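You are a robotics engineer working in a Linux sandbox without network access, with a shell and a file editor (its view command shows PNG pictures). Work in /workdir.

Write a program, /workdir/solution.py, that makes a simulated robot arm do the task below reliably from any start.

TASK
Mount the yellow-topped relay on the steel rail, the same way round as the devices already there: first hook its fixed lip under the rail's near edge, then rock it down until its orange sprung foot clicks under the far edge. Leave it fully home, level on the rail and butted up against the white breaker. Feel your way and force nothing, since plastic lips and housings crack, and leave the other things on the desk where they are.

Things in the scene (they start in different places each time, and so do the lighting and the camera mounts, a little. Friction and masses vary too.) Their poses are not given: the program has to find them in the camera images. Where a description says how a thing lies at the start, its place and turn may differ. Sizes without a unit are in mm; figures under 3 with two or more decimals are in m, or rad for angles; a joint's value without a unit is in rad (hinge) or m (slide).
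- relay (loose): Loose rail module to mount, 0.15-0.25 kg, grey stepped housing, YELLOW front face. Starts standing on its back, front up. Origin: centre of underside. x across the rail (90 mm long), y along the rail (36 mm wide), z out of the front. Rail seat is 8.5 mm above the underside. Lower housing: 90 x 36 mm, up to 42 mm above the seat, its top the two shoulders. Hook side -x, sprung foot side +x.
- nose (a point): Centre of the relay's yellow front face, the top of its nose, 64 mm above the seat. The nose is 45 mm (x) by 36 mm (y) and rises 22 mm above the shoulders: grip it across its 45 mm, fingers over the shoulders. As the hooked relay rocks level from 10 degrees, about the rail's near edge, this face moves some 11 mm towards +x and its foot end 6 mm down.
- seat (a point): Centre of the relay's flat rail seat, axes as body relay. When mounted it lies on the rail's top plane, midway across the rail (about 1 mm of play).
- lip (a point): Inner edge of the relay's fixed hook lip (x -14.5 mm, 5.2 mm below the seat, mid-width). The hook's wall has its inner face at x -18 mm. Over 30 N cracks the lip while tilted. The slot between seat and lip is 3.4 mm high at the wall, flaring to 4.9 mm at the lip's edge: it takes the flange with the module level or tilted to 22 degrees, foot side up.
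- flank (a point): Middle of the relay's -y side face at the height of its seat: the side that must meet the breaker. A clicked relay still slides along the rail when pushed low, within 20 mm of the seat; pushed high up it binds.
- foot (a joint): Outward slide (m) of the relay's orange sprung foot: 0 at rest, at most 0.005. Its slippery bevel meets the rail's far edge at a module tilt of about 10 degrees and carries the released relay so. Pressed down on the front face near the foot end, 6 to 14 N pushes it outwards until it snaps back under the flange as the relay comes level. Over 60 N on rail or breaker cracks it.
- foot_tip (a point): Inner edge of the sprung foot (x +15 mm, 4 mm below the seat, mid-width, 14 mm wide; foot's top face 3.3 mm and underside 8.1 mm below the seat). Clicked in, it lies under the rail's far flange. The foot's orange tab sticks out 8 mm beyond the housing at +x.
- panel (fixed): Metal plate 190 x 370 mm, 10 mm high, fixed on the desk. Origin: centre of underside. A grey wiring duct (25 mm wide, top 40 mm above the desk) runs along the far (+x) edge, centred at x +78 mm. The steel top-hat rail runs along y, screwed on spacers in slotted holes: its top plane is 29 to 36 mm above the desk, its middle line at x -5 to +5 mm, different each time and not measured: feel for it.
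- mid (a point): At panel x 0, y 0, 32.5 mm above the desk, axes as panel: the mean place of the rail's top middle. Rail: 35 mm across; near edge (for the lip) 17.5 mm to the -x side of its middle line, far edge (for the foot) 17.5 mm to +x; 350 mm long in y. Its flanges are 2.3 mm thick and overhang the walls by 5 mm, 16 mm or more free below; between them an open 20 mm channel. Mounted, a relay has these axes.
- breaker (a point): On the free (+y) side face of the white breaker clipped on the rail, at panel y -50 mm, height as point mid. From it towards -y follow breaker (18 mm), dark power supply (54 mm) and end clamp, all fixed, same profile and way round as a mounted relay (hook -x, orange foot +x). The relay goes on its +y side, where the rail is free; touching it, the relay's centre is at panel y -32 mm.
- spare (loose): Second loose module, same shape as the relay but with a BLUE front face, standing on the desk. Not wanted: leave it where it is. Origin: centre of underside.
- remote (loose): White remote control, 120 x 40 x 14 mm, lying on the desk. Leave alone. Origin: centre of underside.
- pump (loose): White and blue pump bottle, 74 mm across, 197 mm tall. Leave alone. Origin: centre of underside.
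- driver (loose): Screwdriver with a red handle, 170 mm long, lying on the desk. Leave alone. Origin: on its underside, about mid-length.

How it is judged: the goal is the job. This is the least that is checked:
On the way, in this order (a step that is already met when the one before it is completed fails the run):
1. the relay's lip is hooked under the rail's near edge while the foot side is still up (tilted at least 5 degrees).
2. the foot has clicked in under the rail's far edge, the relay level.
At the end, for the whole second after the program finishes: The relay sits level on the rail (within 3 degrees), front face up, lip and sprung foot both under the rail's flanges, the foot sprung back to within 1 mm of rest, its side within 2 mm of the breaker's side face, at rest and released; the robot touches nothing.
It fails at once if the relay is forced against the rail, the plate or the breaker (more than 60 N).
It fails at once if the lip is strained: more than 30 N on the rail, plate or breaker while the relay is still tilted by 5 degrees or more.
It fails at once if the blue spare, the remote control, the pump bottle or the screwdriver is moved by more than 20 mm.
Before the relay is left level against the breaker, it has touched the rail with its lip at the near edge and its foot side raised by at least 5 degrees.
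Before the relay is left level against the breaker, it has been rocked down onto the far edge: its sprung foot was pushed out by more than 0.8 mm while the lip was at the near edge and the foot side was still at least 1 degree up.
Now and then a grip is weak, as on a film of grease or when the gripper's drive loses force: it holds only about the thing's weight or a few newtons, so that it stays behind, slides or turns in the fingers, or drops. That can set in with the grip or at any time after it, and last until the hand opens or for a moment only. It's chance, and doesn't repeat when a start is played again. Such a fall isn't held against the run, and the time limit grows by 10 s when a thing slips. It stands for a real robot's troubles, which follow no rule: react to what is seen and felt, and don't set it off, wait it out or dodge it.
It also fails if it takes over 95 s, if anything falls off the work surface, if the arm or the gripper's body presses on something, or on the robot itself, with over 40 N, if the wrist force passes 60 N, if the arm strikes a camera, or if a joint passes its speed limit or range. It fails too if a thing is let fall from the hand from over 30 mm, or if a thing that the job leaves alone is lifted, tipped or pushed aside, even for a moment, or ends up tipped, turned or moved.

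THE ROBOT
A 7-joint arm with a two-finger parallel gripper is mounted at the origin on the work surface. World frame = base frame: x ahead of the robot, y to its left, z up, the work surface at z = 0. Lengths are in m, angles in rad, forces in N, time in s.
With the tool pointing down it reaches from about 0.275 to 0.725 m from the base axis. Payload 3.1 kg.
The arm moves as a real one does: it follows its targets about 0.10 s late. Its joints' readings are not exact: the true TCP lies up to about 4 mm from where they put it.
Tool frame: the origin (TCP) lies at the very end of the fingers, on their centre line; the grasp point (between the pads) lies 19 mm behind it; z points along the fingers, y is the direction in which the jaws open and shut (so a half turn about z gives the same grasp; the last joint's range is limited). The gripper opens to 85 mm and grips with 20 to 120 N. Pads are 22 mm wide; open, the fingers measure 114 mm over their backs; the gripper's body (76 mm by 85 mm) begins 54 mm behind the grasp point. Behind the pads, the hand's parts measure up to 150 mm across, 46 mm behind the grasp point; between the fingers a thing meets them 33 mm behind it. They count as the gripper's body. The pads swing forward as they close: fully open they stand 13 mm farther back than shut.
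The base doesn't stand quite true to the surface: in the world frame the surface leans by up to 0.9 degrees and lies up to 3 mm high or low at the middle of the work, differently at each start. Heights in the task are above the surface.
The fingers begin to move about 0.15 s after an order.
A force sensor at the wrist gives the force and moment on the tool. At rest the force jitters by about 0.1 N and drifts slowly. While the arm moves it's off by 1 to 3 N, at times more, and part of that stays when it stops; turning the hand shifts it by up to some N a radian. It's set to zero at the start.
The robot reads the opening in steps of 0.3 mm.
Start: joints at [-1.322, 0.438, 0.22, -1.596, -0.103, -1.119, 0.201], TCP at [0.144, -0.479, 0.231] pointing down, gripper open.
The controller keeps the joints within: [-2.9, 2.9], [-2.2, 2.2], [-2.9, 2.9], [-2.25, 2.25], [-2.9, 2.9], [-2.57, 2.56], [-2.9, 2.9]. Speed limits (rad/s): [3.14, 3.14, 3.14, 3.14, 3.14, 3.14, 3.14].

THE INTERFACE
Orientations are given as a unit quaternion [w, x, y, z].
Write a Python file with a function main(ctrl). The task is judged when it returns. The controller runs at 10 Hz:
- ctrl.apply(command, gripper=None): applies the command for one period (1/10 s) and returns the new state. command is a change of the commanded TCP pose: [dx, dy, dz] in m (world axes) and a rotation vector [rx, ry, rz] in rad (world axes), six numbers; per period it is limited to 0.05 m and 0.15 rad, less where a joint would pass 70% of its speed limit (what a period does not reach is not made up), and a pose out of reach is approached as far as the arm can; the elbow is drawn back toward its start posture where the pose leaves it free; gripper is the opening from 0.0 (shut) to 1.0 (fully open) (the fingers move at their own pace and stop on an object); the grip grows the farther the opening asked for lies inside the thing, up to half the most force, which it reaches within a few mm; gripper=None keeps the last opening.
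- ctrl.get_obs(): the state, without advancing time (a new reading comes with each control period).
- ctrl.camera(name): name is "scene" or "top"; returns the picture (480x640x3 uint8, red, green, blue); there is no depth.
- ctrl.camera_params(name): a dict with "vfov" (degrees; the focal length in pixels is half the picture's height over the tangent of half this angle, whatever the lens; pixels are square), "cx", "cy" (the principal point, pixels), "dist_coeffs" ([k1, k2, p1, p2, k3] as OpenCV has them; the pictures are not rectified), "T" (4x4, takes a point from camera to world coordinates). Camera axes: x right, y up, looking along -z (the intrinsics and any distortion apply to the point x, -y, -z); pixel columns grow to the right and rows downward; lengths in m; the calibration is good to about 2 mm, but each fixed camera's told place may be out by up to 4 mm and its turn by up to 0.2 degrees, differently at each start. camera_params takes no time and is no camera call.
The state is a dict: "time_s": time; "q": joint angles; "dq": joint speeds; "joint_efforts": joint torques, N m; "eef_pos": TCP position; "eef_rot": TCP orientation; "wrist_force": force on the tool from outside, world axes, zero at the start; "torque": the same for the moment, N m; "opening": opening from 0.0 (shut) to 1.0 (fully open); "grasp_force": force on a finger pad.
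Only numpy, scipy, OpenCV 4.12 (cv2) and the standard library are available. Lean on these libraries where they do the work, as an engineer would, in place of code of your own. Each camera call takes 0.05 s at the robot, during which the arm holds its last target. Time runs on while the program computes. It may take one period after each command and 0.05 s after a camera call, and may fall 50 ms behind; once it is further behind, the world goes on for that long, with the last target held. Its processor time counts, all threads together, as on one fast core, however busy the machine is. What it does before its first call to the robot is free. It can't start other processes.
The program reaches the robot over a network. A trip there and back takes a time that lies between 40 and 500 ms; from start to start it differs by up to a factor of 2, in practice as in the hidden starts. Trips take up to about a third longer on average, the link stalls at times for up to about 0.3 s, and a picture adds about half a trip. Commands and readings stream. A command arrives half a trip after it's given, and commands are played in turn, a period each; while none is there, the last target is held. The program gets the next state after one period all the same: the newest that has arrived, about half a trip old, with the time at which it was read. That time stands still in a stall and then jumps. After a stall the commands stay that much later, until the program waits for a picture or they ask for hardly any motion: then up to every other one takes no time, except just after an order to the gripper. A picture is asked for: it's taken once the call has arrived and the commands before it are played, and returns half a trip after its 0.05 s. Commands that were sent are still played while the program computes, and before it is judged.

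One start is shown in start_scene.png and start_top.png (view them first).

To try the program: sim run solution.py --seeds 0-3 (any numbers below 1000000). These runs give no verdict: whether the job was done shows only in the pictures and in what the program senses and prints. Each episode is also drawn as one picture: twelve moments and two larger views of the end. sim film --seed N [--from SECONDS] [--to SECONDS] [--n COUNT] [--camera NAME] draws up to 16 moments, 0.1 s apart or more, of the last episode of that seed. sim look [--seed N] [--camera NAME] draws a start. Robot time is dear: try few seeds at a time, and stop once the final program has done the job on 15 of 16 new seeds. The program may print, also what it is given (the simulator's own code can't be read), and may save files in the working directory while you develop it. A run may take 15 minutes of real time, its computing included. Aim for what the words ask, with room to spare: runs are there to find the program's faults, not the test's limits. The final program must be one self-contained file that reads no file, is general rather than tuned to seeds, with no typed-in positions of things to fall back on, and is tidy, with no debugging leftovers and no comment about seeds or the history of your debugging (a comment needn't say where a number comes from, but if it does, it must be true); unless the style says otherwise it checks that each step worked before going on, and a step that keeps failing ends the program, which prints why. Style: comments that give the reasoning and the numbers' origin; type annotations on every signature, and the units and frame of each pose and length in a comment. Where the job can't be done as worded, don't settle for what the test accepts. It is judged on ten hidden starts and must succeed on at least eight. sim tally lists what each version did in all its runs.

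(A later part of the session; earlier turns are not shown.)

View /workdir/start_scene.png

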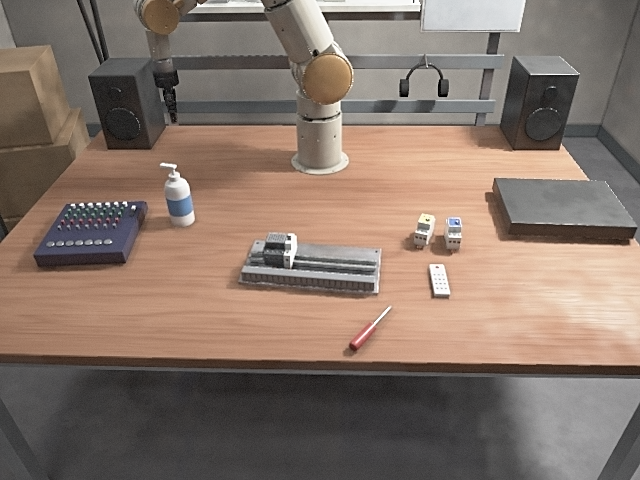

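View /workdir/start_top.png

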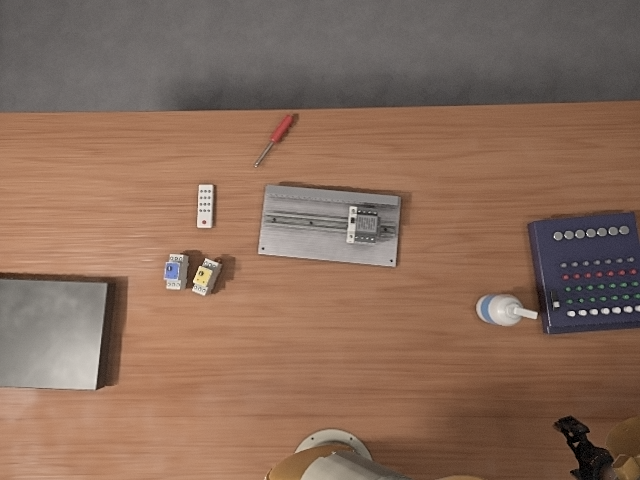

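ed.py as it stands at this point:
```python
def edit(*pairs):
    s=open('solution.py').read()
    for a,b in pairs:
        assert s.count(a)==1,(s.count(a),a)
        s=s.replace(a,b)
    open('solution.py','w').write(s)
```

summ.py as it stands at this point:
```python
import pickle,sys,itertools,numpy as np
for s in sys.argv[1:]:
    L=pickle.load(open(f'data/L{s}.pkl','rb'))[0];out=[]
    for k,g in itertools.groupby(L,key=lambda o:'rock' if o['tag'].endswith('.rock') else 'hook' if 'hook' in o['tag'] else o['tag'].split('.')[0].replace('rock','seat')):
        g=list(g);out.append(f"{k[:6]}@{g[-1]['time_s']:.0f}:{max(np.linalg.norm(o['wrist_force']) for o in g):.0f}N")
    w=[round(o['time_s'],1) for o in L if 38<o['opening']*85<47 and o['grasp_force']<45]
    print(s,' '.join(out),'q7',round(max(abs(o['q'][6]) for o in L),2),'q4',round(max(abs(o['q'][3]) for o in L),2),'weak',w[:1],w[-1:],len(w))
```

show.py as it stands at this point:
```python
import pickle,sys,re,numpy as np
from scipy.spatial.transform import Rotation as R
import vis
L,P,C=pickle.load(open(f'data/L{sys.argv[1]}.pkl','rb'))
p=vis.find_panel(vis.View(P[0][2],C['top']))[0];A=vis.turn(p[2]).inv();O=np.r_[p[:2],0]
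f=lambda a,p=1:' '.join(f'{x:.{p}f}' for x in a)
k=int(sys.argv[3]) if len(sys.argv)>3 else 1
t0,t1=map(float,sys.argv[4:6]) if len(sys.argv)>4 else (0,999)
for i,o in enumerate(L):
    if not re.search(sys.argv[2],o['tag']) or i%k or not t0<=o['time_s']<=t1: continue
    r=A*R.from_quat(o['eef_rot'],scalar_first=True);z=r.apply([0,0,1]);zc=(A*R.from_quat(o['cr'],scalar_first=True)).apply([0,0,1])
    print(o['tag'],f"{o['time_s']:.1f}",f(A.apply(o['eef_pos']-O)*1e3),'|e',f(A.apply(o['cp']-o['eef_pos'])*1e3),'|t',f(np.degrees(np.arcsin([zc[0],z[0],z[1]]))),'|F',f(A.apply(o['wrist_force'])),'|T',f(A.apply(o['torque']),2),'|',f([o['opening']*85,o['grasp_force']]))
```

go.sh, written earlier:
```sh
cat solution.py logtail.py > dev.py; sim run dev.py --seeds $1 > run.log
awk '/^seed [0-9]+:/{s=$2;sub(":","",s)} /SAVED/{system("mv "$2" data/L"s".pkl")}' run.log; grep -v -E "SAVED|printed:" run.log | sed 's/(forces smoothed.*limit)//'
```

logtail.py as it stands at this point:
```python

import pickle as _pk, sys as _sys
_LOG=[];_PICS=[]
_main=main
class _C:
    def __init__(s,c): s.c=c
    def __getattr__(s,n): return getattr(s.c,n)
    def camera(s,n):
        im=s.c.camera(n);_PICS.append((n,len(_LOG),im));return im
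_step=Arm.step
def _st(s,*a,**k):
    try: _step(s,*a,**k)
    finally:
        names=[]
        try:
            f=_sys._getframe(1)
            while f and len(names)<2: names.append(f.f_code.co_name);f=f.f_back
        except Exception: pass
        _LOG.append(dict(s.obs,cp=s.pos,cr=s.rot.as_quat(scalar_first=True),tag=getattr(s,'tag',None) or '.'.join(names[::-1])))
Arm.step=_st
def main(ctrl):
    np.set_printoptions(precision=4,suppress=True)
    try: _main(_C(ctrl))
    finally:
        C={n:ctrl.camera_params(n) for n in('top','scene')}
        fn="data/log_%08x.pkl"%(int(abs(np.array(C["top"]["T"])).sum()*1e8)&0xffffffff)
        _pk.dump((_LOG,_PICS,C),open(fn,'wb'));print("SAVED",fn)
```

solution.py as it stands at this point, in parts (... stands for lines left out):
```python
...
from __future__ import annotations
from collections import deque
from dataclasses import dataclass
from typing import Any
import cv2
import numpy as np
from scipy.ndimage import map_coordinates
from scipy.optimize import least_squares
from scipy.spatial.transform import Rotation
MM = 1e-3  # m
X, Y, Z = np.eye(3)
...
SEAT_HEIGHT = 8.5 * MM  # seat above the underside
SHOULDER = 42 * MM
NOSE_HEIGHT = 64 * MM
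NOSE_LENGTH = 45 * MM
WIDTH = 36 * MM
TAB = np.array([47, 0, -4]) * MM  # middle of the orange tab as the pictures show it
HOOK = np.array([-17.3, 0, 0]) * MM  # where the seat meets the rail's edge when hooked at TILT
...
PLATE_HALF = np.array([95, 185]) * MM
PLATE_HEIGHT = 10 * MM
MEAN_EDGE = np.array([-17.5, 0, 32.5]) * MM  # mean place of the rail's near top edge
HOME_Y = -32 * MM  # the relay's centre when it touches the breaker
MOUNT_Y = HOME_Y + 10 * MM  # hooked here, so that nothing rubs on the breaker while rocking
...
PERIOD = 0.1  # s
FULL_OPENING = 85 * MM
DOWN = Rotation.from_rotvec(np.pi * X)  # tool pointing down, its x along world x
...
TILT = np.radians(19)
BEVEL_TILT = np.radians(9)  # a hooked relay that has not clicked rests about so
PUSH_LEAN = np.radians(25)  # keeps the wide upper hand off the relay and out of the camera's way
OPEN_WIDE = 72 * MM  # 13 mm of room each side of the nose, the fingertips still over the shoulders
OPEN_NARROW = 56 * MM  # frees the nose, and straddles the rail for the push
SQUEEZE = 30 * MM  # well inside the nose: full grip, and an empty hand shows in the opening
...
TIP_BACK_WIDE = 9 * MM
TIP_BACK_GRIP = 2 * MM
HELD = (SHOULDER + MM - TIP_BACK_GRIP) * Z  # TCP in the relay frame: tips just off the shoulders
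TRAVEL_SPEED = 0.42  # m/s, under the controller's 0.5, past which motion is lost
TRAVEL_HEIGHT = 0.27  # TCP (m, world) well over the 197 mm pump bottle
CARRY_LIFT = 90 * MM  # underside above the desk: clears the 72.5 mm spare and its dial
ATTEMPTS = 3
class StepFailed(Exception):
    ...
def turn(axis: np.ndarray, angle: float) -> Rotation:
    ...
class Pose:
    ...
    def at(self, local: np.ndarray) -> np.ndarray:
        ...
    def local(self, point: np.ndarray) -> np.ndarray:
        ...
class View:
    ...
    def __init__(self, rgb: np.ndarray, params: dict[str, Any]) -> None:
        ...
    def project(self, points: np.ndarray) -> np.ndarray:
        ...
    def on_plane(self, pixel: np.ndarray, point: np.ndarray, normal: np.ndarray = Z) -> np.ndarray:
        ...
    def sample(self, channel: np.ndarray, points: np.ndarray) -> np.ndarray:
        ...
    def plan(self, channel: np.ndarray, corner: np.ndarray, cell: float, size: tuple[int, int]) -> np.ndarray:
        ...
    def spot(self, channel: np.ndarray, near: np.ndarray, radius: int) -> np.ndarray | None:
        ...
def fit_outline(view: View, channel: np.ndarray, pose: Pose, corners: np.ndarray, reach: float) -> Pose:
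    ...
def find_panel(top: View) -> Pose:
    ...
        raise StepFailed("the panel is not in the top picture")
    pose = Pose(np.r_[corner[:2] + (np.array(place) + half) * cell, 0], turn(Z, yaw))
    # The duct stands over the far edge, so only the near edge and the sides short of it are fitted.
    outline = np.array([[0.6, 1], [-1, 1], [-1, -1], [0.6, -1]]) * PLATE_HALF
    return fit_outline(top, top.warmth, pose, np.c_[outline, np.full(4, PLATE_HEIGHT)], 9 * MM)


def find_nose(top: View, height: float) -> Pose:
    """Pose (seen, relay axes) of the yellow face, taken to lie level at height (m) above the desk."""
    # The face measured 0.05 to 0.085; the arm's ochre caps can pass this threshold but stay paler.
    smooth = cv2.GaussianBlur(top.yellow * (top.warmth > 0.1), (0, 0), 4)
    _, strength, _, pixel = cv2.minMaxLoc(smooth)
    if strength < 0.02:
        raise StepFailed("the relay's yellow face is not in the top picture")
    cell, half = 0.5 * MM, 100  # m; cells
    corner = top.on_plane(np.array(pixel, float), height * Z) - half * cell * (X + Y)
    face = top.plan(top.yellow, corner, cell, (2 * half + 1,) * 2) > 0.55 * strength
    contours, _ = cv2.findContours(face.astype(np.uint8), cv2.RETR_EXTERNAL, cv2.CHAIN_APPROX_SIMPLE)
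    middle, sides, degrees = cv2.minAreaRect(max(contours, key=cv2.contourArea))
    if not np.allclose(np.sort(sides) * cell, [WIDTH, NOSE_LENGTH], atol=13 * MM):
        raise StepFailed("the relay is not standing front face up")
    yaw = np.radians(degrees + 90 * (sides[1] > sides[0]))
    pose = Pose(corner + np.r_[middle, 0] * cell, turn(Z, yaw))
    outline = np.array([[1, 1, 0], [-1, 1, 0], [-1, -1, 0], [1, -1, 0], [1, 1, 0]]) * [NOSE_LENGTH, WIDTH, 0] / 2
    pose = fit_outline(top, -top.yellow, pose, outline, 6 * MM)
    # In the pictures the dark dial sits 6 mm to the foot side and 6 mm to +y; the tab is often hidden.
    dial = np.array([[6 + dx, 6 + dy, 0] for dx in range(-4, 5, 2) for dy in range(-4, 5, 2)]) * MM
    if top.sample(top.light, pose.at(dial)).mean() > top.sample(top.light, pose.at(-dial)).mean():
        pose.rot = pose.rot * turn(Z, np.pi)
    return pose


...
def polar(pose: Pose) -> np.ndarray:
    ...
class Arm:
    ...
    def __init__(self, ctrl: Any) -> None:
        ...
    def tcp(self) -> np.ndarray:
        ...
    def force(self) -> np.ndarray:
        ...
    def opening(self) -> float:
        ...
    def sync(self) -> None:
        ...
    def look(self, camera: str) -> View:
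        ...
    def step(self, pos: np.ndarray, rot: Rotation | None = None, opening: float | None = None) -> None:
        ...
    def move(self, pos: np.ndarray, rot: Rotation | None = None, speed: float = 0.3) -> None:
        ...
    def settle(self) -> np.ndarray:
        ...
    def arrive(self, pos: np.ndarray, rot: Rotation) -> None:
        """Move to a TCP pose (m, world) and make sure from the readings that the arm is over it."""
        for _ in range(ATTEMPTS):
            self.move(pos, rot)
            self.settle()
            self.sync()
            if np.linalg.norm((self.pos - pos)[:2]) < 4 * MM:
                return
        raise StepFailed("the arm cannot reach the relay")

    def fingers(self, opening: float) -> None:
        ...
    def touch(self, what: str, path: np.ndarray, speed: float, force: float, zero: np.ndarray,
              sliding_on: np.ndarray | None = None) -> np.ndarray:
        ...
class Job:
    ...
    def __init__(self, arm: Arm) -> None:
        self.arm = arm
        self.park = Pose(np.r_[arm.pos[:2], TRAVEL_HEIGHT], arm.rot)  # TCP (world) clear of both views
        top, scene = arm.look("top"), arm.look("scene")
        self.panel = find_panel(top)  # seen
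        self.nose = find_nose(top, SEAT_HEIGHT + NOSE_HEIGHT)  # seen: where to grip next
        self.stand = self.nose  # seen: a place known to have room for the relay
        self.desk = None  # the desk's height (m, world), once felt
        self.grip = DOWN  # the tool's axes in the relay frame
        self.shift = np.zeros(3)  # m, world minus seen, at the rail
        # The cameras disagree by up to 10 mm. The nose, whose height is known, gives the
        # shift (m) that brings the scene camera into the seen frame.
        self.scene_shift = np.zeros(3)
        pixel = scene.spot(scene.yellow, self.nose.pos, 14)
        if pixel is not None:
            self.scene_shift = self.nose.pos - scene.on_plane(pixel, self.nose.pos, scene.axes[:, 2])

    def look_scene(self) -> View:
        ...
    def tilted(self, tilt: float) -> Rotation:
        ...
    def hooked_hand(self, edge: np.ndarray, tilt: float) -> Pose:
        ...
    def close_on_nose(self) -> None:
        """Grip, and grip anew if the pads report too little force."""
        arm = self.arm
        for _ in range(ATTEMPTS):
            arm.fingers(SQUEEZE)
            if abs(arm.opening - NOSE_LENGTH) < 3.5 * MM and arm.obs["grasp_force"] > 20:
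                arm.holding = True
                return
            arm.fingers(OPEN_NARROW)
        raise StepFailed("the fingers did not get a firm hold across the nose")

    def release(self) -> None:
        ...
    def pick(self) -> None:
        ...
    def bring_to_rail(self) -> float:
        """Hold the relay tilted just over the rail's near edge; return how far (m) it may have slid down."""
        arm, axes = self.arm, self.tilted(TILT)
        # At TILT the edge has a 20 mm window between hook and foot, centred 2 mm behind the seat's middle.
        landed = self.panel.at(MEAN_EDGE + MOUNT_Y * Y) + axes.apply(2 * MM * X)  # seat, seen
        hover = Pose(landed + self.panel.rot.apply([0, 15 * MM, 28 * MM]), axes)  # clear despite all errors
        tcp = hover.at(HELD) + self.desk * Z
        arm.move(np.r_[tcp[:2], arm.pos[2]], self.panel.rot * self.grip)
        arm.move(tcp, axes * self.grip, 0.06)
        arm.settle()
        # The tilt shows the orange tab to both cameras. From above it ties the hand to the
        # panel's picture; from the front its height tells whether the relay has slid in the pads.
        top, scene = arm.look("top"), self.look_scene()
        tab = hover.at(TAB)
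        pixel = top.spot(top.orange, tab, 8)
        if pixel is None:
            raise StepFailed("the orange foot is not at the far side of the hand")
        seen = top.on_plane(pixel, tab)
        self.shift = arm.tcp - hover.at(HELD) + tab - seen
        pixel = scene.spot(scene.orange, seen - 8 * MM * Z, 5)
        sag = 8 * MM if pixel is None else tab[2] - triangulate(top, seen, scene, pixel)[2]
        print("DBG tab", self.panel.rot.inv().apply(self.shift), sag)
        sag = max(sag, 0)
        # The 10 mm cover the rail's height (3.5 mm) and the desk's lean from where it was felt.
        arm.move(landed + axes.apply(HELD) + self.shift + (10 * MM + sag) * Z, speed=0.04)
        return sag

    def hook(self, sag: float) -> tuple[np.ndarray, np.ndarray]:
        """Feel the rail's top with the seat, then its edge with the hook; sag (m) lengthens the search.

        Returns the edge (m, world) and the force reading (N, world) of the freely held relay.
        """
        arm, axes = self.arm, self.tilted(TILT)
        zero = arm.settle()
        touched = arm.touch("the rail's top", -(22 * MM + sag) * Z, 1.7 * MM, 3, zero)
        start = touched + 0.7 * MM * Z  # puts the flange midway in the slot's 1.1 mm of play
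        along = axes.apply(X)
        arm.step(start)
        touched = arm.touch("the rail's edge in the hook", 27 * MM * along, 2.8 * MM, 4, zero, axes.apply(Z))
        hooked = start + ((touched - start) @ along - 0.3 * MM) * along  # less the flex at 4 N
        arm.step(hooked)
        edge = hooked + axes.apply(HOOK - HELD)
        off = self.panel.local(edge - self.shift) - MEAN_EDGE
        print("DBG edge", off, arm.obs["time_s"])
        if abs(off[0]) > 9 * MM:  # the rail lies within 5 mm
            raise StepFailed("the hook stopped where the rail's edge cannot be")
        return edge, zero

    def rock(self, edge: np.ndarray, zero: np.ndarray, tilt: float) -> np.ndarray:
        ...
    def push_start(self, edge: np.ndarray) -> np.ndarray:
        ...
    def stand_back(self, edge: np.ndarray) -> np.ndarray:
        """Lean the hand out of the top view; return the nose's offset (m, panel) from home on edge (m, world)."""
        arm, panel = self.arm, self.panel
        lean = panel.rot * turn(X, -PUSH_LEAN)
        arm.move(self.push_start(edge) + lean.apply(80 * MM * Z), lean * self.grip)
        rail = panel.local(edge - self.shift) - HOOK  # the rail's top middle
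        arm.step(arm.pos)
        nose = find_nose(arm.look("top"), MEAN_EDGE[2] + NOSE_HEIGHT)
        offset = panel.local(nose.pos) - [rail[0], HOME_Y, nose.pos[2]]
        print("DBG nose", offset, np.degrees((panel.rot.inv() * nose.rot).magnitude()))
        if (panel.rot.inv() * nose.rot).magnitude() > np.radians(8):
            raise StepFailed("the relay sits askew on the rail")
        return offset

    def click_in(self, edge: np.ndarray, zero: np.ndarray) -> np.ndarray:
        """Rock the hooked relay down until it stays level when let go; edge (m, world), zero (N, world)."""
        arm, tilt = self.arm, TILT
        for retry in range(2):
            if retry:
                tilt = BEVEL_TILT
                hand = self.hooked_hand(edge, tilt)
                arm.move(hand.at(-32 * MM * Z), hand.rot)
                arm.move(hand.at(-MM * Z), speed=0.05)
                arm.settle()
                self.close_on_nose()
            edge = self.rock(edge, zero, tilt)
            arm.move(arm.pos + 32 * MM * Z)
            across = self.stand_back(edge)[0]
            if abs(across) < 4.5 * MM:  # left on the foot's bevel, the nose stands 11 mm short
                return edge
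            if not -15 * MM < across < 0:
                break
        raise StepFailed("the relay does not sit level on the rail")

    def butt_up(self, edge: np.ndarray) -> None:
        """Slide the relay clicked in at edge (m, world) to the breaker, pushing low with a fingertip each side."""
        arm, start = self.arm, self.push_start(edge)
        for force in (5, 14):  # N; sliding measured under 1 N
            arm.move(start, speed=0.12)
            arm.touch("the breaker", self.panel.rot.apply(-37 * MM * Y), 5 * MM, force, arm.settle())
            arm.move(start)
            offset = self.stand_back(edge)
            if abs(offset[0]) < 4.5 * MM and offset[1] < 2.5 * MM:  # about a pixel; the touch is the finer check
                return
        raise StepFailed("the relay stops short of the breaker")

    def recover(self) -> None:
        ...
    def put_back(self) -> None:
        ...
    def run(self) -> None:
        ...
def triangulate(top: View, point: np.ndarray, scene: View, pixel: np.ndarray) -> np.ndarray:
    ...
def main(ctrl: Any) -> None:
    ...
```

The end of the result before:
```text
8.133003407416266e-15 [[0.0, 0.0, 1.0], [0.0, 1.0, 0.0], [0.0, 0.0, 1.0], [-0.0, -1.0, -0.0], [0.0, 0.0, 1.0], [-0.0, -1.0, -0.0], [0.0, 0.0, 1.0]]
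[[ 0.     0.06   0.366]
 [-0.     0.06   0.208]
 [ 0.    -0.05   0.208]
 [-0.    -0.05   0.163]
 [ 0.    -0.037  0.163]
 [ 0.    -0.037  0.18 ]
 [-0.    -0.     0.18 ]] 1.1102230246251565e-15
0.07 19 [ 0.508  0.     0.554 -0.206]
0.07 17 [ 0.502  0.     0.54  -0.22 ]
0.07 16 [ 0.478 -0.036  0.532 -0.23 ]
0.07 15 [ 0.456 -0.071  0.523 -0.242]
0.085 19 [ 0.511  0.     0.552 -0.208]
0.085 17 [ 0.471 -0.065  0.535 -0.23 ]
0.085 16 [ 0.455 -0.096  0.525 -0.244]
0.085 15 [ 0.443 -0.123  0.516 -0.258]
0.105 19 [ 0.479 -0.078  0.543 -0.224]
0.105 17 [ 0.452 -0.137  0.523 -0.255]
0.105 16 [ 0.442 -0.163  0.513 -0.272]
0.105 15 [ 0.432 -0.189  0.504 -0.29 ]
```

```bash
cd /workdir; python3 - <<'E'
from ed import edit
edit(
("def find_nose(",'''def find_rail_offset(top: View, panel: Pose) -> float:
    """The rail's middle line (m, panel x), from the power supply's pale nose between its dark shoulders."""
    offsets = np.linspace(-9, 9, 73) * MM
    along = np.linspace(-113, -77, 15) * MM  # the supply spans panel y -122 to -68 mm

    def shade(x: float) -> np.ndarray:
        """Mean log brightness on the line x (m) from each tried middle, at the noses' height."""
        points = np.dstack(np.broadcast_arrays(offsets[:, None] + x, along, MEAN_EDGE[2] + NOSE_HEIGHT))
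        return np.log(top.sample(top.light, panel.at(points.reshape(-1, 3)))).reshape(len(offsets), -1).mean(axis=1)

    inside, outside = NOSE_LENGTH / 2 - 2 * MM, NOSE_LENGTH / 2 + 2 * MM
    return offsets[np.argmax(shade(inside) + shade(-inside) - shade(outside) - shade(-outside))]


def find_nose('''),
("""        self.nose = find_nose(top, SEAT_HEIGHT + NOSE_HEIGHT)  # seen: where""","""        self.rail_x = find_rail_offset(top, self.panel)  # m, panel
        self.landing = self.panel.at(MEAN_EDGE + [self.rail_x, MOUNT_Y, 0])  # m, seen: where to hook on
        self.nose = find_nose(top, SEAT_HEIGHT + NOSE_HEIGHT)  # seen: where"""),
("""        # At TILT the edge has a 20 mm window between hook and foot, centred 2 mm behind the seat's middle.
        landed = self.panel.at(MEAN_EDGE + MOUNT_Y * Y) + axes.apply(2 * MM * X)  # seat, seen""",
"""        # At TILT the edge passes between hook and foot if it meets the seat at x -11 to +8 mm.
        landed = self.landing + axes.apply(3 * MM * X)  # seat, seen"""),
("return how far (m) it may have slid down.","return how far (m) down to feel for it."),
("""        sag = max(sag, 0)
        # The 10 mm cover the rail's height (3.5 mm) and the desk's lean from where it was felt.
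        arm.move(landed + axes.apply(HELD) + self.shift + (10 * MM + sag) * Z, speed=0.04)
        return sag
""","""        # The height is in doubt by the rail's 3.5 mm, the arm's error and the desk's lean since it was felt.
        doubt = 6 * MM + np.radians(0.9) * np.linalg.norm(landed - self.stand.pos)
        height = doubt + max(sag, 0)
        arm.move(landed + axes.apply(HELD) + self.shift + height * Z, speed=0.04)
        return height + doubt + 2 * MM
"""),
("def hook(self, sag: float)","def hook(self, depth: float)"),
("Feel the rail's top with the seat, then its edge with the hook; sag (m) lengthens the search.","Feel for the rail's top with the seat, at most depth (m) down, then for its edge with the hook."),
("-(22 * MM + sag) * Z, 1.7 * MM","-depth * Z, 2.1 * MM"),
("27 * MM * along, 2.8 * MM","25 * MM * along, 3.3 * MM"),
("off = self.panel.local(edge - self.shift) - MEAN_EDGE","off = self.panel.rot.inv().apply(edge - self.shift - self.landing)"),
("> 9 * MM:  # the rail lies within 5 mm","> 9 * MM:  # arm and picture were found to differ by up to 5 mm"),
("""        rail = panel.local(edge - self.shift) - HOOK  # the rail's top middle
""",""),
("[rail[0], HOME_Y","[self.rail_x, HOME_Y"),
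("if abs(across) < 4.5 * MM:","if -4.5 * MM < across < 7 * MM:"),
("if abs(offset[0]) < 4.5 * MM and offset[1] < 2.5 * MM:","if offset[1] < 3 * MM:"),
("[:2]) < 4 * MM","[:2]) < 6 * MM"),
("""            arm.fingers(SQUEEZE)
""","""            for spare in (11, 6, 3, 1, -0.5, -2):  # mm; slowing down nudges the relay square instead of striking it
                arm.step(arm.pos, opening=NOSE_LENGTH + spare * MM)
            arm.step(arm.pos, opening=SQUEEZE)
            arm.settle()
"""),
)
s=open('logtail.py').read()
s=s[:s.index('Arm.step=_st')]+'''        if np.linalg.norm(s.obs['wrist_force'])>32 and not _D: _D.append(1);_save(s.ctrl)
Arm.step=_st
_D=[]
def _save(ctrl):
    C={n:ctrl.camera_params(n) for n in('top','scene')}
    fn="data/log_%08x.pkl"%(int(abs(np.array(C["top"]["T"])).sum()*1e8)&0xffffffff)
    _pk.dump((_LOG,_PICS,C),open(fn,'wb'));print("SAVED",fn)
def main(ctrl):
    np.set_printoptions(precision=4,suppress=True)
    try: _main(_C(ctrl))
    finally: _save(ctrl)
'''
open('logtail.py','w').write(s)
E
sed -i 's/\.pkl")}/.pkl 2>\/dev\/null")}/' go.sh
bash go.sh 8,11; python3 summ.py 8 11; python3 show.py 11 'bring|hook' 3 15 30
```

```text
seed 8: ran (55.14 s, 0.05 s of it while the program computed)
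  peaks : {'wrist_N': 19.43, 'joint_speed': 0.39}
    DBG tab [0.0014 0.0076 0.0014] -0.003026647327827592
    DBG edge [ 0.0009 -0.0001  0.0009] 36.15
    DBG seated [-0.0004 -0.0004 -0.0008] 42.45
    DBG nose [0.0042 0.0054 0.    ] 3.482189118660084
    DBG nose [ 0.0037 -0.0007  0.    ] 0.0583083332907454
    The relay is clicked in and butted against the breaker.
seed 11: ran (48.38 s, 0.05 s of it while the program computed)
  peaks : {'wrist_N': 36.03, 'joint_speed': 0.34}
    DBG tab [ 0.006   0.0072 -0.004 ] -0.0024961534496192317
    DBG edge [-0.0001 -0.0002  0.0062] 29.8333
    DBG seated [-0.0005 -0.0004 -0.0004] 35.8333
    DBG nose [0.0034 0.0085 0.    ] 3.311390127622997
    DBG nose [0.0032 0.0008 0.    ] 2.6309076460983474
    The relay is clicked in and butted against the breaker.
seed 8 drawn, picture: /workdir/pics/film_27_8.png
seed 11 drawn, picture: /workdir/pics/film_27_11.png
2 run
8 run@1:1N pick@5:3N arrive@7:2N pick@12:5N run@12:12N pick@14:18N close_@14:5N pick@15:4N bring_@23:3N hook@36:13N rock@42:7N seat@42:7N rock@43:10N releas@43:19N click_@43:2N stand_@44:2N click_@45:2N butt_u@53:14N stand_@53:2N butt_u@53:2N q7 2.0 q4 2.15 weak [13.8] [43.0] 4
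11 run@1:0N pick@4:3N arrive@6:2N pick@13:10N run@13:16N pick@15:22N close_@15:13N pick@16:6N bring_@21:3N hook@30:15N rock@35:8N seat@36:18N rock@36:27N releas@36:38N click_@37:2N stand_@38:2N click_@38:1N butt_u@46:19N stand_@46:1N butt_u@47:1N q7 2.27 q4 2.22 weak [14.6] [14.7] 2
bring_to_rail.move 16.3 -68.5 296.0 134.0 |e 5.3 -10.3 1.6 |t -0.0 0.1 0.0 |F 0.6 -0.2 -1.6 |T 0.00 0.02 -0.01 | 43.6 61.3
bring_to_rail.move 16.6 -63.4 287.6 136.7 |e 19.4 -46.5 -1.1 |t -0.0 0.1 0.2 |F -0.8 2.0 -2.3 |T 0.11 0.07 -0.00 | 43.6 61.3
bring_to_rail.move 16.9 -43.4 240.0 136.1 |e 18.2 -67.6 -0.5 |t -0.0 0.0 0.0 |F 0.2 0.9 -2.1 |T 0.04 0.01 -0.00 | 43.6 61.3
bring_to_rail.move 17.2 -24.8 171.0 135.9 |e 6.5 -75.1 -0.4 |t -0.0 0.0 0.0 |F -0.3 -0.3 -2.1 |T 0.02 -0.01 -0.00 | 43.6 61.3
bring_to_rail.move 17.5 -18.0 92.5 135.8 |e -5.2 -61.3 -0.3 |t -0.0 0.0 0.0 |F 0.6 0.3 -2.3 |T -0.01 -0.01 -0.01 | 43.6 61.3
bring_to_rail.move 17.8 -23.3 29.8 135.8 |e -7.1 -34.1 -0.2 |t -0.0 0.0 0.0 |F 0.1 -0.8 -1.4 |T -0.05 0.00 -0.01 | 43.6 61.3
bring_to_rail.move 18.1 -30.2 -5.6 135.8 |e -0.8 -1.4 -4.3 |t 2.0 0.0 0.0 |F -0.3 -1.1 -1.6 |T -0.05 0.00 -0.01 | 43.6 61.3
bring_to_rail.move 18.4 -30.9 -7.5 129.7 |e -0.1 0.5 -13.7 |t 9.5 2.0 -0.1 |F -0.1 -0.8 -2.6 |T -0.02 0.05 -0.00 | 43.6 61.3
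bring_to_rail.move 18.7 -31.1 -7.1 114.5 |e 0.1 0.2 -14.1 |t 17.0 9.6 0.0 |F -0.5 -0.3 -1.9 |T 0.03 0.26 0.00 | 43.6 61.3
bring_to_rail.settle 19.0 -32.0 -6.6 99.5 |e 1.0 -0.4 -3.2 |t 19.0 16.6 0.1 |F -0.8 -0.3 -2.3 |T -0.00 0.45 -0.01 | 43.6 61.3
bring_to_rail.settle 19.3 -31.0 -7.6 95.9 |e -0.0 0.6 0.4 |t 19.0 18.8 0.0 |F -0.2 0.1 -2.2 |T 0.03 0.43 0.01 | 43.6 61.3
bring_to_rail.move 20.3 -31.1 -7.0 96.3 |e 0.4 -0.3 -0.7 |t 19.0 19.0 0.0 |F -0.4 -0.2 -2.1 |T 0.01 0.49 -0.01 | 43.6 61.3
bring_to_rail.move 20.6 -29.9 -7.5 96.3 |e 1.9 -3.4 -8.5 |t 19.0 19.1 0.0 |F -0.3 -0.3 -2.3 |T 0.04 0.49 0.01 | 43.6 61.3
bring_to_rail.move 20.9 -27.5 -11.2 88.2 |e 2.3 -3.2 -8.1 |t 19.0 19.1 0.0 |F -0.9 -0.1 -2.1 |T 0.02 0.49 -0.00 | 43.6 61.3
hook.settle 21.2 -26.2 -14.5 79.7 |e 1.2 -0.2 -0.4 |t 19.0 18.9 0.0 |F -0.1 -0.5 -2.2 |T -0.00 0.46 -0.01 | 43.6 61.3
hook.settle 21.5 -26.0 -14.8 79.0 |e 1.0 0.1 0.3 |t 19.0 18.9 0.0 |F -0.4 -0.1 -1.9 |T 0.01 0.49 -0.00 | 43.6 61.3
hook.touch 21.8 -25.9 -14.8 79.0 |e 1.0 0.1 -0.3 |t 19.0 18.9 0.0 |F -0.4 -0.0 -2.0 |T 0.02 0.47 0.00 | 43.6 61.3
hook.touch 22.1 -25.6 -14.3 78.5 |e 0.6 -0.4 -0.4 |t 19.0 18.9 0.1 |F -0.5 0.0 -2.0 |T 0.03 0.47 -0.00 | 43.6 61.3
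hook.touch 22.4 -25.0 -14.9 78.0 |e -0.0 0.1 -0.6 |t 19.0 19.0 0.0 |F -0.1 0.0 -2.2 |T 0.02 0.47 -0.00 | 43.6 61.3
hook.touch 22.7 -24.8 -14.9 77.5 |e -0.2 0.2 -0.7 |t 19.0 19.0 0.0 |F -0.4 -0.1 -2.2 |T 0.01 0.47 -0.00 | 43.6 61.3
hook.touch 23.0 -24.6 -14.9 76.9 |e -0.4 0.2 -0.8 |t 19.0 19.0 0.0 |F -0.7 -0.1 -2.2 |T 0.01 0.49 0.00 | 43.6 61.3
hook.touch 23.3 -24.4 -15.0 76.4 |e -0.6 0.2 -0.8 |t 19.0 19.0 0.0 |F -0.6 -0.1 -2.0 |T -0.00 0.47 -0.01 | 43.6 61.3
hook.touch 23.6 -24.2 -15.0 75.8 |e -0.8 0.3 -0.9 |t 19.0 19.1 0.0 |F -0.4 0.0 -2.3 |T 0.01 0.48 0.02 | 43.6 61.3
hook.touch 23.9 -24.8 -14.9 75.0 |e -0.2 0.2 -0.7 |t 19.0 19.0 0.0 |F -0.7 -0.1 -2.2 |T 0.01 0.50 0.00 | 43.6 61.3
hook.touch 24.2 -25.0 -14.9 74.2 |e 0.0 0.1 -0.6 |t 19.0 19.0 0.0 |F -0.2 -0.1 -2.3 |T -0.00 0.48 0.01 | 43.6 61.3
hook.touch 24.5 -25.0 -14.9 73.7 |e 0.0 0.2 -0.7 |t 19.0 19.0 0.0 |F -1.8 0.5 2.4 |T 0.15 0.42 0.05 | 43.6 61.8
hook.touch 24.8 -25.0 -15.0 73.5 |e 0.6 0.1 1.1 |t 19.0 19.0 0.0 |F -5.4 1.9 13.6 |T 0.50 0.32 0.16 | 43.6 63.2
hook.touch 25.1 -25.0 -15.0 73.5 |e 1.5 0.1 1.4 |t 19.0 19.0 0.0 |F -5.0 2.5 13.3 |T 0.58 0.29 0.18 | 43.6 63.2
hook.touch 25.4 -25.5 -15.7 73.5 |e 2.9 0.8 1.7 |t 19.0 18.9 -0.0 |F -1.4 0.9 2.6 |T 0.28 0.34 0.09 | 43.6 62.1
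hook.touch 25.7 -23.1 -15.4 74.9 |e 1.5 0.5 0.7 |t 19.0 19.0 0.0 |F -0.5 0.1 -1.8 |T 0.02 0.47 -0.00 | 43.6 61.5
hook.touch 26.0 -21.6 -15.0 75.7 |e 0.9 0.1 0.2 |t 19.0 19.0 0.0 |F -0.3 -0.3 -2.2 |T 0.01 0.47 -0.00 | 43.6 61.5
hook.touch 26.3 -20.8 -15.0 75.9 |e 1.1 0.1 0.4 |t 19.0 19.0 0.0 |F -0.6 -0.2 -2.0 |T 0.00 0.48 -0.00 | 43.6 61.5
hook.touch 26.6 -19.8 -15.0 76.2 |e 1.0 0.1 0.3 |t 19.0 19.0 0.0 |F -0.4 -0.1 -2.1 |T 0.02 0.47 -0.00 | 43.6 61.5
hook.touch 26.9 -18.9 -15.0 76.5 |e 1.0 0.1 0.4 |t 19.0 19.0 0.0 |F -0.5 -0.0 -2.4 |T 0.01 0.47 -0.02 | 43.6 61.5
hook.touch 27.2 -17.9 -15.0 76.9 |e 1.0 0.1 0.3 |t 19.0 19.0 0.0 |F -0.2 -0.1 -2.1 |T 0.01 0.47 -0.01 | 43.6 61.5
hook.touch 27.5 -17.0 -15.0 77.2 |e 1.0 0.1 0.4 |t 19.0 19.0 0.0 |F -0.6 -0.1 -2.4 |T 0.01 0.48 -0.00 | 43.6 61.5
hook.touch 27.8 -16.1 -15.0 77.5 |e 1.0 0.1 0.4 |t 19.0 19.0 0.0 |F -0.5 -0.1 -2.2 |T 0.02 0.48 -0.01 | 43.6 61.5
hook.touch 28.1 -15.1 -15.0 77.8 |e 1.0 0.1 0.3 |t 19.0 19.0 0.0 |F -0.6 -0.2 -2.1 |T 0.02 0.48 0.00 | 43.6 61.5
hook.touch 28.4 -14.2 -15.0 78.1 |e 1.0 0.1 0.3 |t 19.0 19.0 0.0 |F -0.6 -0.2 -2.1 |T 0.02 0.46 -0.00 | 43.6 61.5
hook.touch 28.7 -13.3 -15.0 78.5 |e 1.0 0.1 0.4 |t 19.0 19.0 0.0 |F -0.6 -0.1 -2.2 |T -0.00 0.47 -0.00 | 43.6 61.5
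hook.touch 29.0 -12.3 -15.0 78.8 |e 1.0 0.1 0.4 |t 19.0 19.0 0.0 |F -0.5 -0.3 -2.1 |T -0.00 0.47 -0.01 | 43.6 61.5
hook.touch 29.3 -11.5 -15.0 79.1 |e 1.2 0.1 0.4 |t 19.0 19.0 0.0 |F -1.1 -0.3 -2.1 |T -0.02 0.57 -0.02 | 43.6 61.4
hook.touch 29.6 -11.3 -15.0 79.1 |e 1.7 0.0 0.6 |t 19.0 18.9 0.0 |F -3.2 -0.7 -3.3 |T -0.16 1.22 -0.05 | 43.6 61.3
```

```bash
cd /workdir; python3 - <<'E'
import pickle
from solution import *
np.set_printoptions(precision=1,suppress=True)
for s in (1,2,3,4,5,6,7,8,9,11):
    L,P,C=pickle.load(open(f'data/L{s}.pkl','rb'));V=[View(x[2],C['top']) for x in P if x[0]=='top'];p=find_panel(V[0])
    print(s,np.array([find_rail_offset(v,p) for v in V])*1e3,[p.local(find_nose(v,.0965).pos)[:2]*1e3 for v in V[-2:]])
    u=V[0].project(p.at(np.array([0,-.12,.05])))[0].astype(int);T=V[0].light[u[1]-30:u[1]+30,u[0]-18:u[0]+30]
    print('    ',[np.array(cv2.minMaxLoc(cv2.resize(cv2.matchTemplate(v.light[u[1]-35:u[1]+35,u[0]-23:u[0]+35],T,cv2.TM_CCOEFF_NORMED),None,fx=9,fy=9,interpolation=cv2.INTER_CUBIC))[3])/9-49/9 for v in V])
E
python3 show.py 11 . 1 33.5 36.6; python3 show.py 11 . 1 12.7 15.6
mkdir -p looks; time (for i in $(seq 100 159); do sim look --seed $i --camera top >/dev/null; mv pics/look_$i.png looks/; done); ls looks | wc -l
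```

```text
1 [-0.8 -0.5 -0.5 -0.5] [array([ -0.1, -28.6]), array([  1. , -32.8])]
     [array([0., 0.]), array([0.1, 0. ]), array([0., 0.]), array([0., 0.])]
2 [2.  1.8 0.8 0.8] [array([  2.7, -25.7]), array([  2.2, -35.3])]
     [array([0., 0.]), array([0., 0.]), array([0., 0.]), array([0., 0.])]
3 [-4.2 -4.2 -4.2 -4.2] [array([ -4.7, -24.7]), array([ -4.7, -31.8])]
     [array([0., 0.]), array([0., 0.]), array([0., 0.]), array([0., 0.])]
4 [3. 3. 3. 3.] [array([  6.5, -27. ]), array([  5.8, -31.4])]
     [array([0., 0.]), array([0., 0.]), array([0., 0.]), array([0., 0.])]
5 [-3.5 -3.8 -3.5 -3.5] [array([ -3., -24.]), array([ -2.4, -34.1])]
     [array([0., 0.]), array([0., 0.]), array([0., 0.]), array([0., 0.])]
6 [6.8 6.8 6.8 6.8] [array([  9.7, -23. ]), array([  9.8, -32.3])]
     [array([0., 0.]), array([0., 0.]), array([0., 0.]), array([0., 0.])]
7 [-2.5 -2.5 -2.5 -2.5 -2.5] [array([ -3.4, -33.9]), array([ -4.2, -34.1])]
     [array([0., 0.]), array([0., 0.]), array([0., 0.]), array([0., 0.]), array([0., 0.])]
8 [5.  5.8 5.8 5.8] [array([  9.2, -26.6]), array([  8.7, -32.7])]
     [array([0., 0.]), array([0., 0.]), array([0., 0.]), array([0., 0.])]
9 [3.5 3.3 3.8 4. ] [array([  5. , -21.8]), array([  4.7, -33.5])]
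     [array([0., 0.]), array([0.1, 0. ]), array([0. , 0.1]), array([0. , 0.1])]
11 [-3. -3. -3. -3.] [array([  0.4, -23.5]), array([  0.2, -31.2])]
     [array([0., 0.]), array([0., 0.]), array([0., 0.]), array([0., 0.])]
click_in.rock 33.5 -1.7 -13.4 77.3 |e 0.8 -1.5 -0.1 |t 6.0 7.1 0.1 |F 2.8 0.5 -0.2 |T 0.20 -0.65 0.05 | 43.6 61.8
click_in.rock 33.6 -1.5 -14.1 77.3 |e 0.9 -0.8 -0.1 |t 5.7 6.7 0.1 |F 2.6 0.6 -0.1 |T 0.19 -0.69 0.04 | 43.6 61.8
click_in.rock 33.7 -1.2 -14.6 77.2 |e 1.0 -0.3 -0.2 |t 5.3 6.4 0.0 |F 2.2 0.7 -0.1 |T 0.18 -0.70 0.04 | 43.6 61.8
click_in.rock 33.8 -0.9 -14.9 77.2 |e 1.0 -0.0 -0.2 |t 5.0 6.0 0.0 |F 2.4 0.3 0.4 |T 0.16 -0.73 0.04 | 43.6 61.9
click_in.rock 33.9 -0.6 -15.0 77.1 |e 1.1 0.1 -0.2 |t 4.6 5.7 0.0 |F 2.9 0.4 0.5 |T 0.12 -0.74 0.03 | 43.6 61.9
click_in.rock 34.0 -0.4 -15.1 76.9 |e 1.2 0.2 -0.1 |t 4.3 5.3 0.0 |F 2.6 -0.2 -1.4 |T 0.01 -0.72 0.02 | 43.6 61.6
click_in.rock 34.1 -0.1 -15.1 76.8 |e 1.2 0.2 -0.1 |t 3.9 4.9 0.0 |F 2.7 -0.7 -1.4 |T -0.02 -0.73 0.01 | 43.6 61.6
click_in.rock 34.2 0.3 -15.0 76.8 |e 1.2 0.1 -0.2 |t 3.6 4.6 0.0 |F 2.7 -0.3 -1.5 |T 0.00 -0.72 0.02 | 43.6 61.6
click_in.rock 34.3 0.7 -15.0 76.7 |e 1.2 0.1 -0.2 |t 3.2 4.2 0.0 |F 2.6 -0.0 -1.1 |T -0.01 -0.72 0.02 | 43.6 61.6
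click_in.rock 34.4 1.0 -15.0 76.6 |e 1.2 0.1 -0.2 |t 2.9 3.9 0.0 |F 2.3 0.1 -1.6 |T 0.00 -0.72 0.02 | 43.6 61.7
click_in.rock 34.5 1.3 -15.0 76.5 |e 1.2 0.1 -0.2 |t 2.5 3.5 0.0 |F 2.4 -0.1 -1.3 |T 0.01 -0.71 0.02 | 43.6 61.7
click_in.rock 34.6 1.6 -15.0 76.4 |e 1.3 0.1 -0.2 |t 2.2 3.2 0.0 |F 2.1 -0.1 -1.7 |T 0.03 -0.65 0.03 | 43.6 61.6
click_in.rock 34.7 1.9 -15.0 76.3 |e 1.3 0.1 -0.2 |t 1.8 2.8 0.0 |F 2.2 0.1 -1.7 |T 0.03 -0.63 0.01 | 43.6 61.7
click_in.rock 34.8 2.2 -15.0 76.2 |e 1.4 0.1 -0.2 |t 1.5 2.5 0.0 |F 2.1 0.0 -1.3 |T 0.05 -0.58 0.03 | 43.6 61.7
click_in.rock 34.9 2.3 -14.9 75.8 |e 1.6 -0.0 0.1 |t 1.1 2.1 0.0 |F 2.5 -0.2 -4.3 |T 0.05 -0.56 0.02 | 43.6 62.9
click_in.rock 35.0 2.8 -14.9 75.9 |e 1.4 -0.0 -0.1 |t 0.8 1.7 0.0 |F 1.6 0.4 -2.9 |T 0.14 -0.49 0.04 | 43.6 62.9
click_in.rock 35.1 2.2 -15.0 75.7 |e 2.3 0.1 -0.0 |t 0.4 1.3 0.0 |F -0.8 0.2 -2.4 |T 0.02 0.12 -0.01 | 43.6 62.8
click_in.rock 35.2 2.8 -15.1 75.7 |e 1.9 0.3 -0.1 |t 0.1 1.0 0.0 |F -0.5 0.2 -2.4 |T 0.02 0.02 -0.00 | 43.6 62.8
click_in.rock 35.3 3.6 -15.1 75.6 |e 1.3 0.2 -0.1 |t -0.0 0.7 0.0 |F -0.1 -0.2 -2.2 |T 0.01 0.02 -0.00 | 43.6 62.8
rock.settle 35.4 3.9 -15.0 75.5 |e 1.0 0.2 -0.0 |t -0.0 0.3 0.0 |F -0.9 -0.1 -2.1 |T 0.01 0.13 0.02 | 43.6 62.9
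rock.settle 35.5 4.1 -15.0 75.3 |e 0.7 0.1 0.2 |t -0.0 0.0 0.0 |F -1.5 -0.3 -1.9 |T 0.00 0.35 0.01 | 43.6 63.0
rock.settle 35.6 4.2 -15.0 75.2 |e 0.6 0.1 0.3 |t -0.0 -0.1 0.0 |F -2.2 0.1 -1.6 |T 0.03 0.46 0.02 | 43.6 63.1
rock.settle 35.7 4.3 -15.2 75.1 |e 0.6 0.3 0.4 |t -0.0 -0.2 0.0 |F -5.4 1.3 6.5 |T 0.37 1.12 0.04 | 43.6 63.9
rock.settle 35.8 4.4 -15.2 75.1 |e 0.5 0.4 0.4 |t -0.0 -0.2 0.0 |F -8.3 2.9 15.9 |T 0.76 1.80 0.05 | 43.6 65.2
click_in.rock 35.9 4.4 -15.3 75.0 |e -0.1 0.0 1.5 |t -0.0 -0.3 0.0 |F -11.0 4.6 24.5 |T 1.15 2.39 0.05 | 43.6 66.3
release.fingers 36.0 4.4 -15.3 75.0 |e -0.1 0.1 1.6 |t -0.0 -0.3 0.0 |F -11.9 6.1 35.4 |T 1.52 2.50 0.04 | 43.6 67.6
release.fingers 36.1 4.4 -15.3 75.0 |e -0.1 0.1 1.6 |t -0.0 -0.3 0.0 |F -10.5 5.1 29.1 |T 1.31 2.24 0.04 | 43.6 67.0
release.fingers 36.2 4.4 -15.3 75.1 |e -0.0 0.0 1.5 |t -0.0 -0.3 0.1 |F -6.1 3.4 13.2 |T 0.89 1.29 0.03 | 43.6 64.9
release.fingers 36.3 4.9 -15.4 74.7 |e -0.5 0.1 1.8 |t -0.0 -0.2 0.0 |F -0.6 0.3 0.1 |T 0.01 0.04 -0.01 | 49.4 0.0
release.fingers 36.4 4.6 -15.4 74.9 |e -0.2 0.2 1.7 |t -0.0 -0.2 0.0 |F 0.1 -0.1 -0.1 |T -0.00 -0.02 0.01 | 56.1 0.0
click_in.move 36.5 3.7 -15.4 75.5 |e 0.7 0.1 6.1 |t -0.0 -0.3 0.0 |F -0.1 0.1 0.1 |T 0.00 -0.00 0.00 | 56.1 0.0
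run.pick 12.7 -68.1 295.2 37.5 |e -0.0 -0.0 8.1 |t -0.0 -0.0 -0.0 |F -3.5 -0.1 15.7 |T 0.38 0.73 0.07 | 72.1 7.8
pick.settle 12.8 -68.1 295.2 37.5 |e -0.1 -0.0 8.1 |t -0.0 -0.0 -0.0 |F -5.2 0.0 21.3 |T 0.41 1.01 0.07 | 72.1 10.7
pick.settle 12.9 -68.1 295.3 37.5 |e -0.1 -0.0 8.1 |t -0.0 -0.0 -0.0 |F -4.5 -1.1 18.2 |T 0.08 0.88 0.06 | 72.1 9.1
pick.settle 13.0 -68.7 294.7 41.6 |e 0.6 0.5 4.0 |t -0.0 -0.1 -0.1 |F -0.1 -0.9 1.2 |T -0.03 0.04 0.00 | 72.1 0.0
pick.settle 13.1 -68.1 295.1 43.7 |e 0.0 0.1 1.9 |t -0.0 -0.0 -0.0 |F -0.3 -0.2 0.2 |T -0.02 0.03 0.01 | 72.1 0.0
pick.settle 13.2 -68.6 295.0 44.1 |e 0.4 0.2 1.5 |t -0.0 -0.1 -0.1 |F -0.6 0.1 0.3 |T 0.00 0.03 0.01 | 72.1 0.0
pick.settle 13.3 -68.6 294.9 44.5 |e 0.5 0.3 1.1 |t -0.0 -0.1 -0.1 |F -0.1 0.0 -0.1 |T 0.01 0.02 -0.01 | 72.1 0.0
pick.settle 13.4 -68.5 295.1 44.9 |e 0.4 0.2 0.7 |t -0.0 -0.1 -0.0 |F -0.0 -0.3 -0.2 |T 0.01 0.02 0.00 | 72.1 0.0
pick.settle 13.5 -68.2 295.5 45.2 |e 0.1 -0.2 0.4 |t -0.0 -0.0 0.0 |F 0.0 0.2 0.1 |T 0.02 0.01 -0.00 | 72.1 0.0
pick.settle 13.6 -68.3 295.5 45.3 |e 0.1 -0.2 0.3 |t -0.0 -0.0 0.0 |F -0.1 0.1 -0.2 |T 0.02 0.02 -0.01 | 72.1 0.0
pick.settle 13.7 -68.1 295.0 45.4 |e -0.0 0.2 0.2 |t -0.0 -0.0 -0.0 |F 0.2 -0.6 0.0 |T 0.02 0.01 -0.01 | 72.1 0.0
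pick.settle 13.8 -68.1 295.0 45.5 |e 0.0 0.2 0.1 |t -0.0 -0.0 -0.0 |F -0.2 0.1 -0.1 |T 0.00 0.01 0.01 | 72.1 0.0
pick.settle 13.9 -68.2 295.2 45.5 |e 0.1 0.0 0.0 |t -0.0 -0.0 -0.0 |F 0.1 0.0 -0.2 |T 0.00 0.01 0.01 | 72.1 0.0
pick.close_on_nose 14.0 -68.2 295.3 45.6 |e 0.1 -0.0 -0.0 |t -0.0 -0.0 -0.0 |F 0.0 0.1 -0.1 |T 0.01 0.02 -0.01 | 72.1 0.0
pick.close_on_nose 14.1 -68.2 295.2 45.7 |e 0.1 -0.0 -0.1 |t -0.0 -0.0 -0.0 |F 0.2 0.1 -0.1 |T 0.01 0.03 -0.00 | 72.1 0.0
pick.close_on_nose 14.2 -68.1 295.2 45.7 |e 0.0 -0.0 -0.1 |t -0.0 -0.0 -0.0 |F -0.1 0.1 -0.1 |T 0.01 0.00 -0.00 | 72.1 0.0
pick.close_on_nose 14.3 -68.1 295.2 45.8 |e -0.0 -0.0 -0.2 |t -0.0 -0.0 -0.0 |F -0.1 0.2 -0.1 |T 0.00 0.03 -0.00 | 66.2 0.0
pick.close_on_nose 14.4 -67.9 295.5 45.8 |e -0.2 -0.2 -0.3 |t -0.0 0.0 0.0 |F 1.0 0.7 -0.2 |T 0.08 -0.10 0.02 | 53.0 0.0
pick.close_on_nose 14.5 -67.8 295.7 45.9 |e -0.3 -0.4 -0.4 |t -0.0 0.0 0.0 |F 0.5 0.8 0.9 |T 0.18 -0.03 0.00 | 48.4 0.4
pick.close_on_nose 14.6 -67.8 295.6 46.0 |e -0.3 -0.4 -0.4 |t -0.0 0.0 0.0 |F 0.3 0.9 1.5 |T 0.27 -0.04 0.03 | 46.1 0.6
close_on_nose.settle 14.7 -67.8 295.5 46.0 |e -0.3 -0.3 -0.4 |t -0.0 0.0 0.0 |F -0.2 1.0 4.1 |T 0.30 0.08 0.00 | 44.6 6.3
close_on_nose.settle 14.8 -67.8 295.4 46.2 |e -0.3 -0.1 -0.6 |t -0.0 0.0 0.0 |F -0.5 1.3 7.5 |T 0.39 -0.11 0.00 | 43.8 46.9
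close_on_nose.settle 14.9 -67.7 295.4 46.3 |e -0.4 -0.1 -0.7 |t -0.0 0.0 0.0 |F -0.8 1.7 12.6 |T 0.42 0.09 0.00 | 43.6 62.2
close_on_nose.settle 15.0 -67.7 295.4 46.3 |e -0.4 -0.1 -0.7 |t -0.0 0.0 0.0 |F -0.7 0.5 7.9 |T 0.22 0.18 0.02 | 43.6 61.7
close_on_nose.settle 15.1 -67.7 295.4 46.3 |e -0.4 -0.1 -0.7 |t -0.0 0.0 0.0 |F -0.6 0.7 6.3 |T 0.24 0.12 0.02 | 43.6 61.7
pick.move 15.2 -67.7 295.4 46.3 |e -0.4 -0.1 1.8 |t -0.0 0.0 0.0 |F -0.4 0.8 5.6 |T 0.21 0.10 0.02 | 43.6 61.6
pick.move 15.3 -67.7 295.4 46.3 |e -0.4 -0.1 8.6 |t -0.0 0.1 0.0 |F 0.2 0.7 4.6 |T 0.19 0.05 0.02 | 43.6 61.5
pick.move 15.4 -67.9 295.3 46.3 |e -0.2 -0.1 18.7 |t -0.0 0.0 0.0 |F 1.1 0.6 1.8 |T 0.28 -0.20 -0.01 | 43.6 61.0
pick.move 15.5 -70.0 293.8 47.1 |e 1.9 1.4 30.2 |t -0.0 -0.3 -0.2 |F -0.3 -0.2 -3.7 |T -0.01 0.09 0.00 | 43.6 61.2
0
mv: cannot stat 'pics/look_100.png': No such file or directory
mv: cannot stat 'pics/look_101.png': No such file or directory
mv: cannot stat 'pics/look_102.png': No such file or directory
mv: cannot stat 'pics/look_103.png': No such file or directory
mv: cannot stat 'pics/look_104.png': No such file or directory
mv: cannot stat 'pics/look_105.png': No such file or directory
mv: cannot stat 'pics/look_106.png': No such file or directory
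mv: cannot stat 'pics/look_107.png': No such file or directory
mv: cannot stat 'pics/look_108.png': No such file or directory
mv: cannot stat 'pics/look_109.png': No such file or directory
mv: cannot stat 'pics/look_110.png': No such file or directory
mv: cannot stat 'pics/look_111.png': No such file or directory
mv: cannot stat 'pics/look_112.png': No such file or directory
mv: cannot stat 'pics/look_113.png': No such file or directory
mv: cannot stat 'pics/look_114.png': No such file or directory
mv: cannot stat 'pics/look_115.png': No such file or directory
mv: cannot stat 'pics/look_116.png': No such file or directory
mv: cannot stat 'pics/look_117.png': No such file or directory
mv: cannot stat 'pics/look_118.png': No such file or directory
mv: cannot stat 'pics/look_119.png': No such file or directory
mv: cannot stat 'pics/look_120.png': No such file or directory
mv: cannot stat 'pics/look_121.png': No such file or directory
mv: cannot stat 'pics/look_122.png': No such file or directory
mv: cannot stat 'pics/look_123.png': No such file or directory
mv: cannot stat 'pics/look_124.png': No such file or directory
mv: cannot stat 'pics/look_125.png': No such file or directory
mv: cannot stat 'pics/look_126.png': No such file or directory
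mv: cannot stat 'pics/look_127.png': No such file or directory
mv: cannot stat 'pics/look_128.png': No such file or directory
mv: cannot stat 'pics/look_129.png': No such file or directory
mv: cannot stat 'pics/look_130.png': No such file or directory
mv: cannot stat 'pics/look_131.png': No such file or directory
mv: cannot stat 'pics/look_132.png': No such file or directory
mv: cannot stat 'pics/look_133.png': No such file or directory
mv: cannot stat 'pics/look_134.png': No such file or directory
mv: cannot stat 'pics/look_135.png': No such file or directory
mv: cannot stat 'pics/look_136.png': No such file or directory
mv: cannot stat 'pics/look_137.png': No such file or directory
mv: cannot stat 'pics/look_138.png': No such file or directory
mv: cannot stat 'pics/look_139.png': No such file or directory
mv: cannot stat 'pics/look_140.png': No such file or directory
mv: cannot stat 'pics/look_141.png': No such file or directory
mv: cannot stat 'pics/look_142.png': No such file or directory
mv: cannot stat 'pics/look_143.png': No such file or directory
mv: cannot stat 'pics/look_144.png': No such file or directory
mv: cannot stat 'pics/look_145.png': No such file or directory
mv: cannot stat 'pics/look_146.png': No such file or directory
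mv: cannot stat 'pics/look_147.png': No such file or directory
mv: cannot stat 'pics/look_148.png': No such file or directory
mv: cannot stat 'pics/look_149.png': No such file or directory
mv: cannot stat 'pics/look_150.png': No such file or directory
mv: cannot stat 'pics/look_151.png': No such file or directory
mv: cannot stat 'pics/look_152.png': No such file or directory
mv: cannot stat 'pics/look_153.png': No such file or directory
mv: cannot stat 'pics/look_154.png': No such file or directory
mv: cannot stat 'pics/look_155.png': No such file or directory
mv: cannot stat 'pics/look_156.png': No such file or directory
mv: cannot stat 'pics/look_157.png': No such file or directory
mv: cannot stat 'pics/look_158.png': No such file or directory
mv: cannot stat 'pics/look_159.png': No such file or directory

real	1m19.863s
user	0m1.326s
sys	0m0.321s
```

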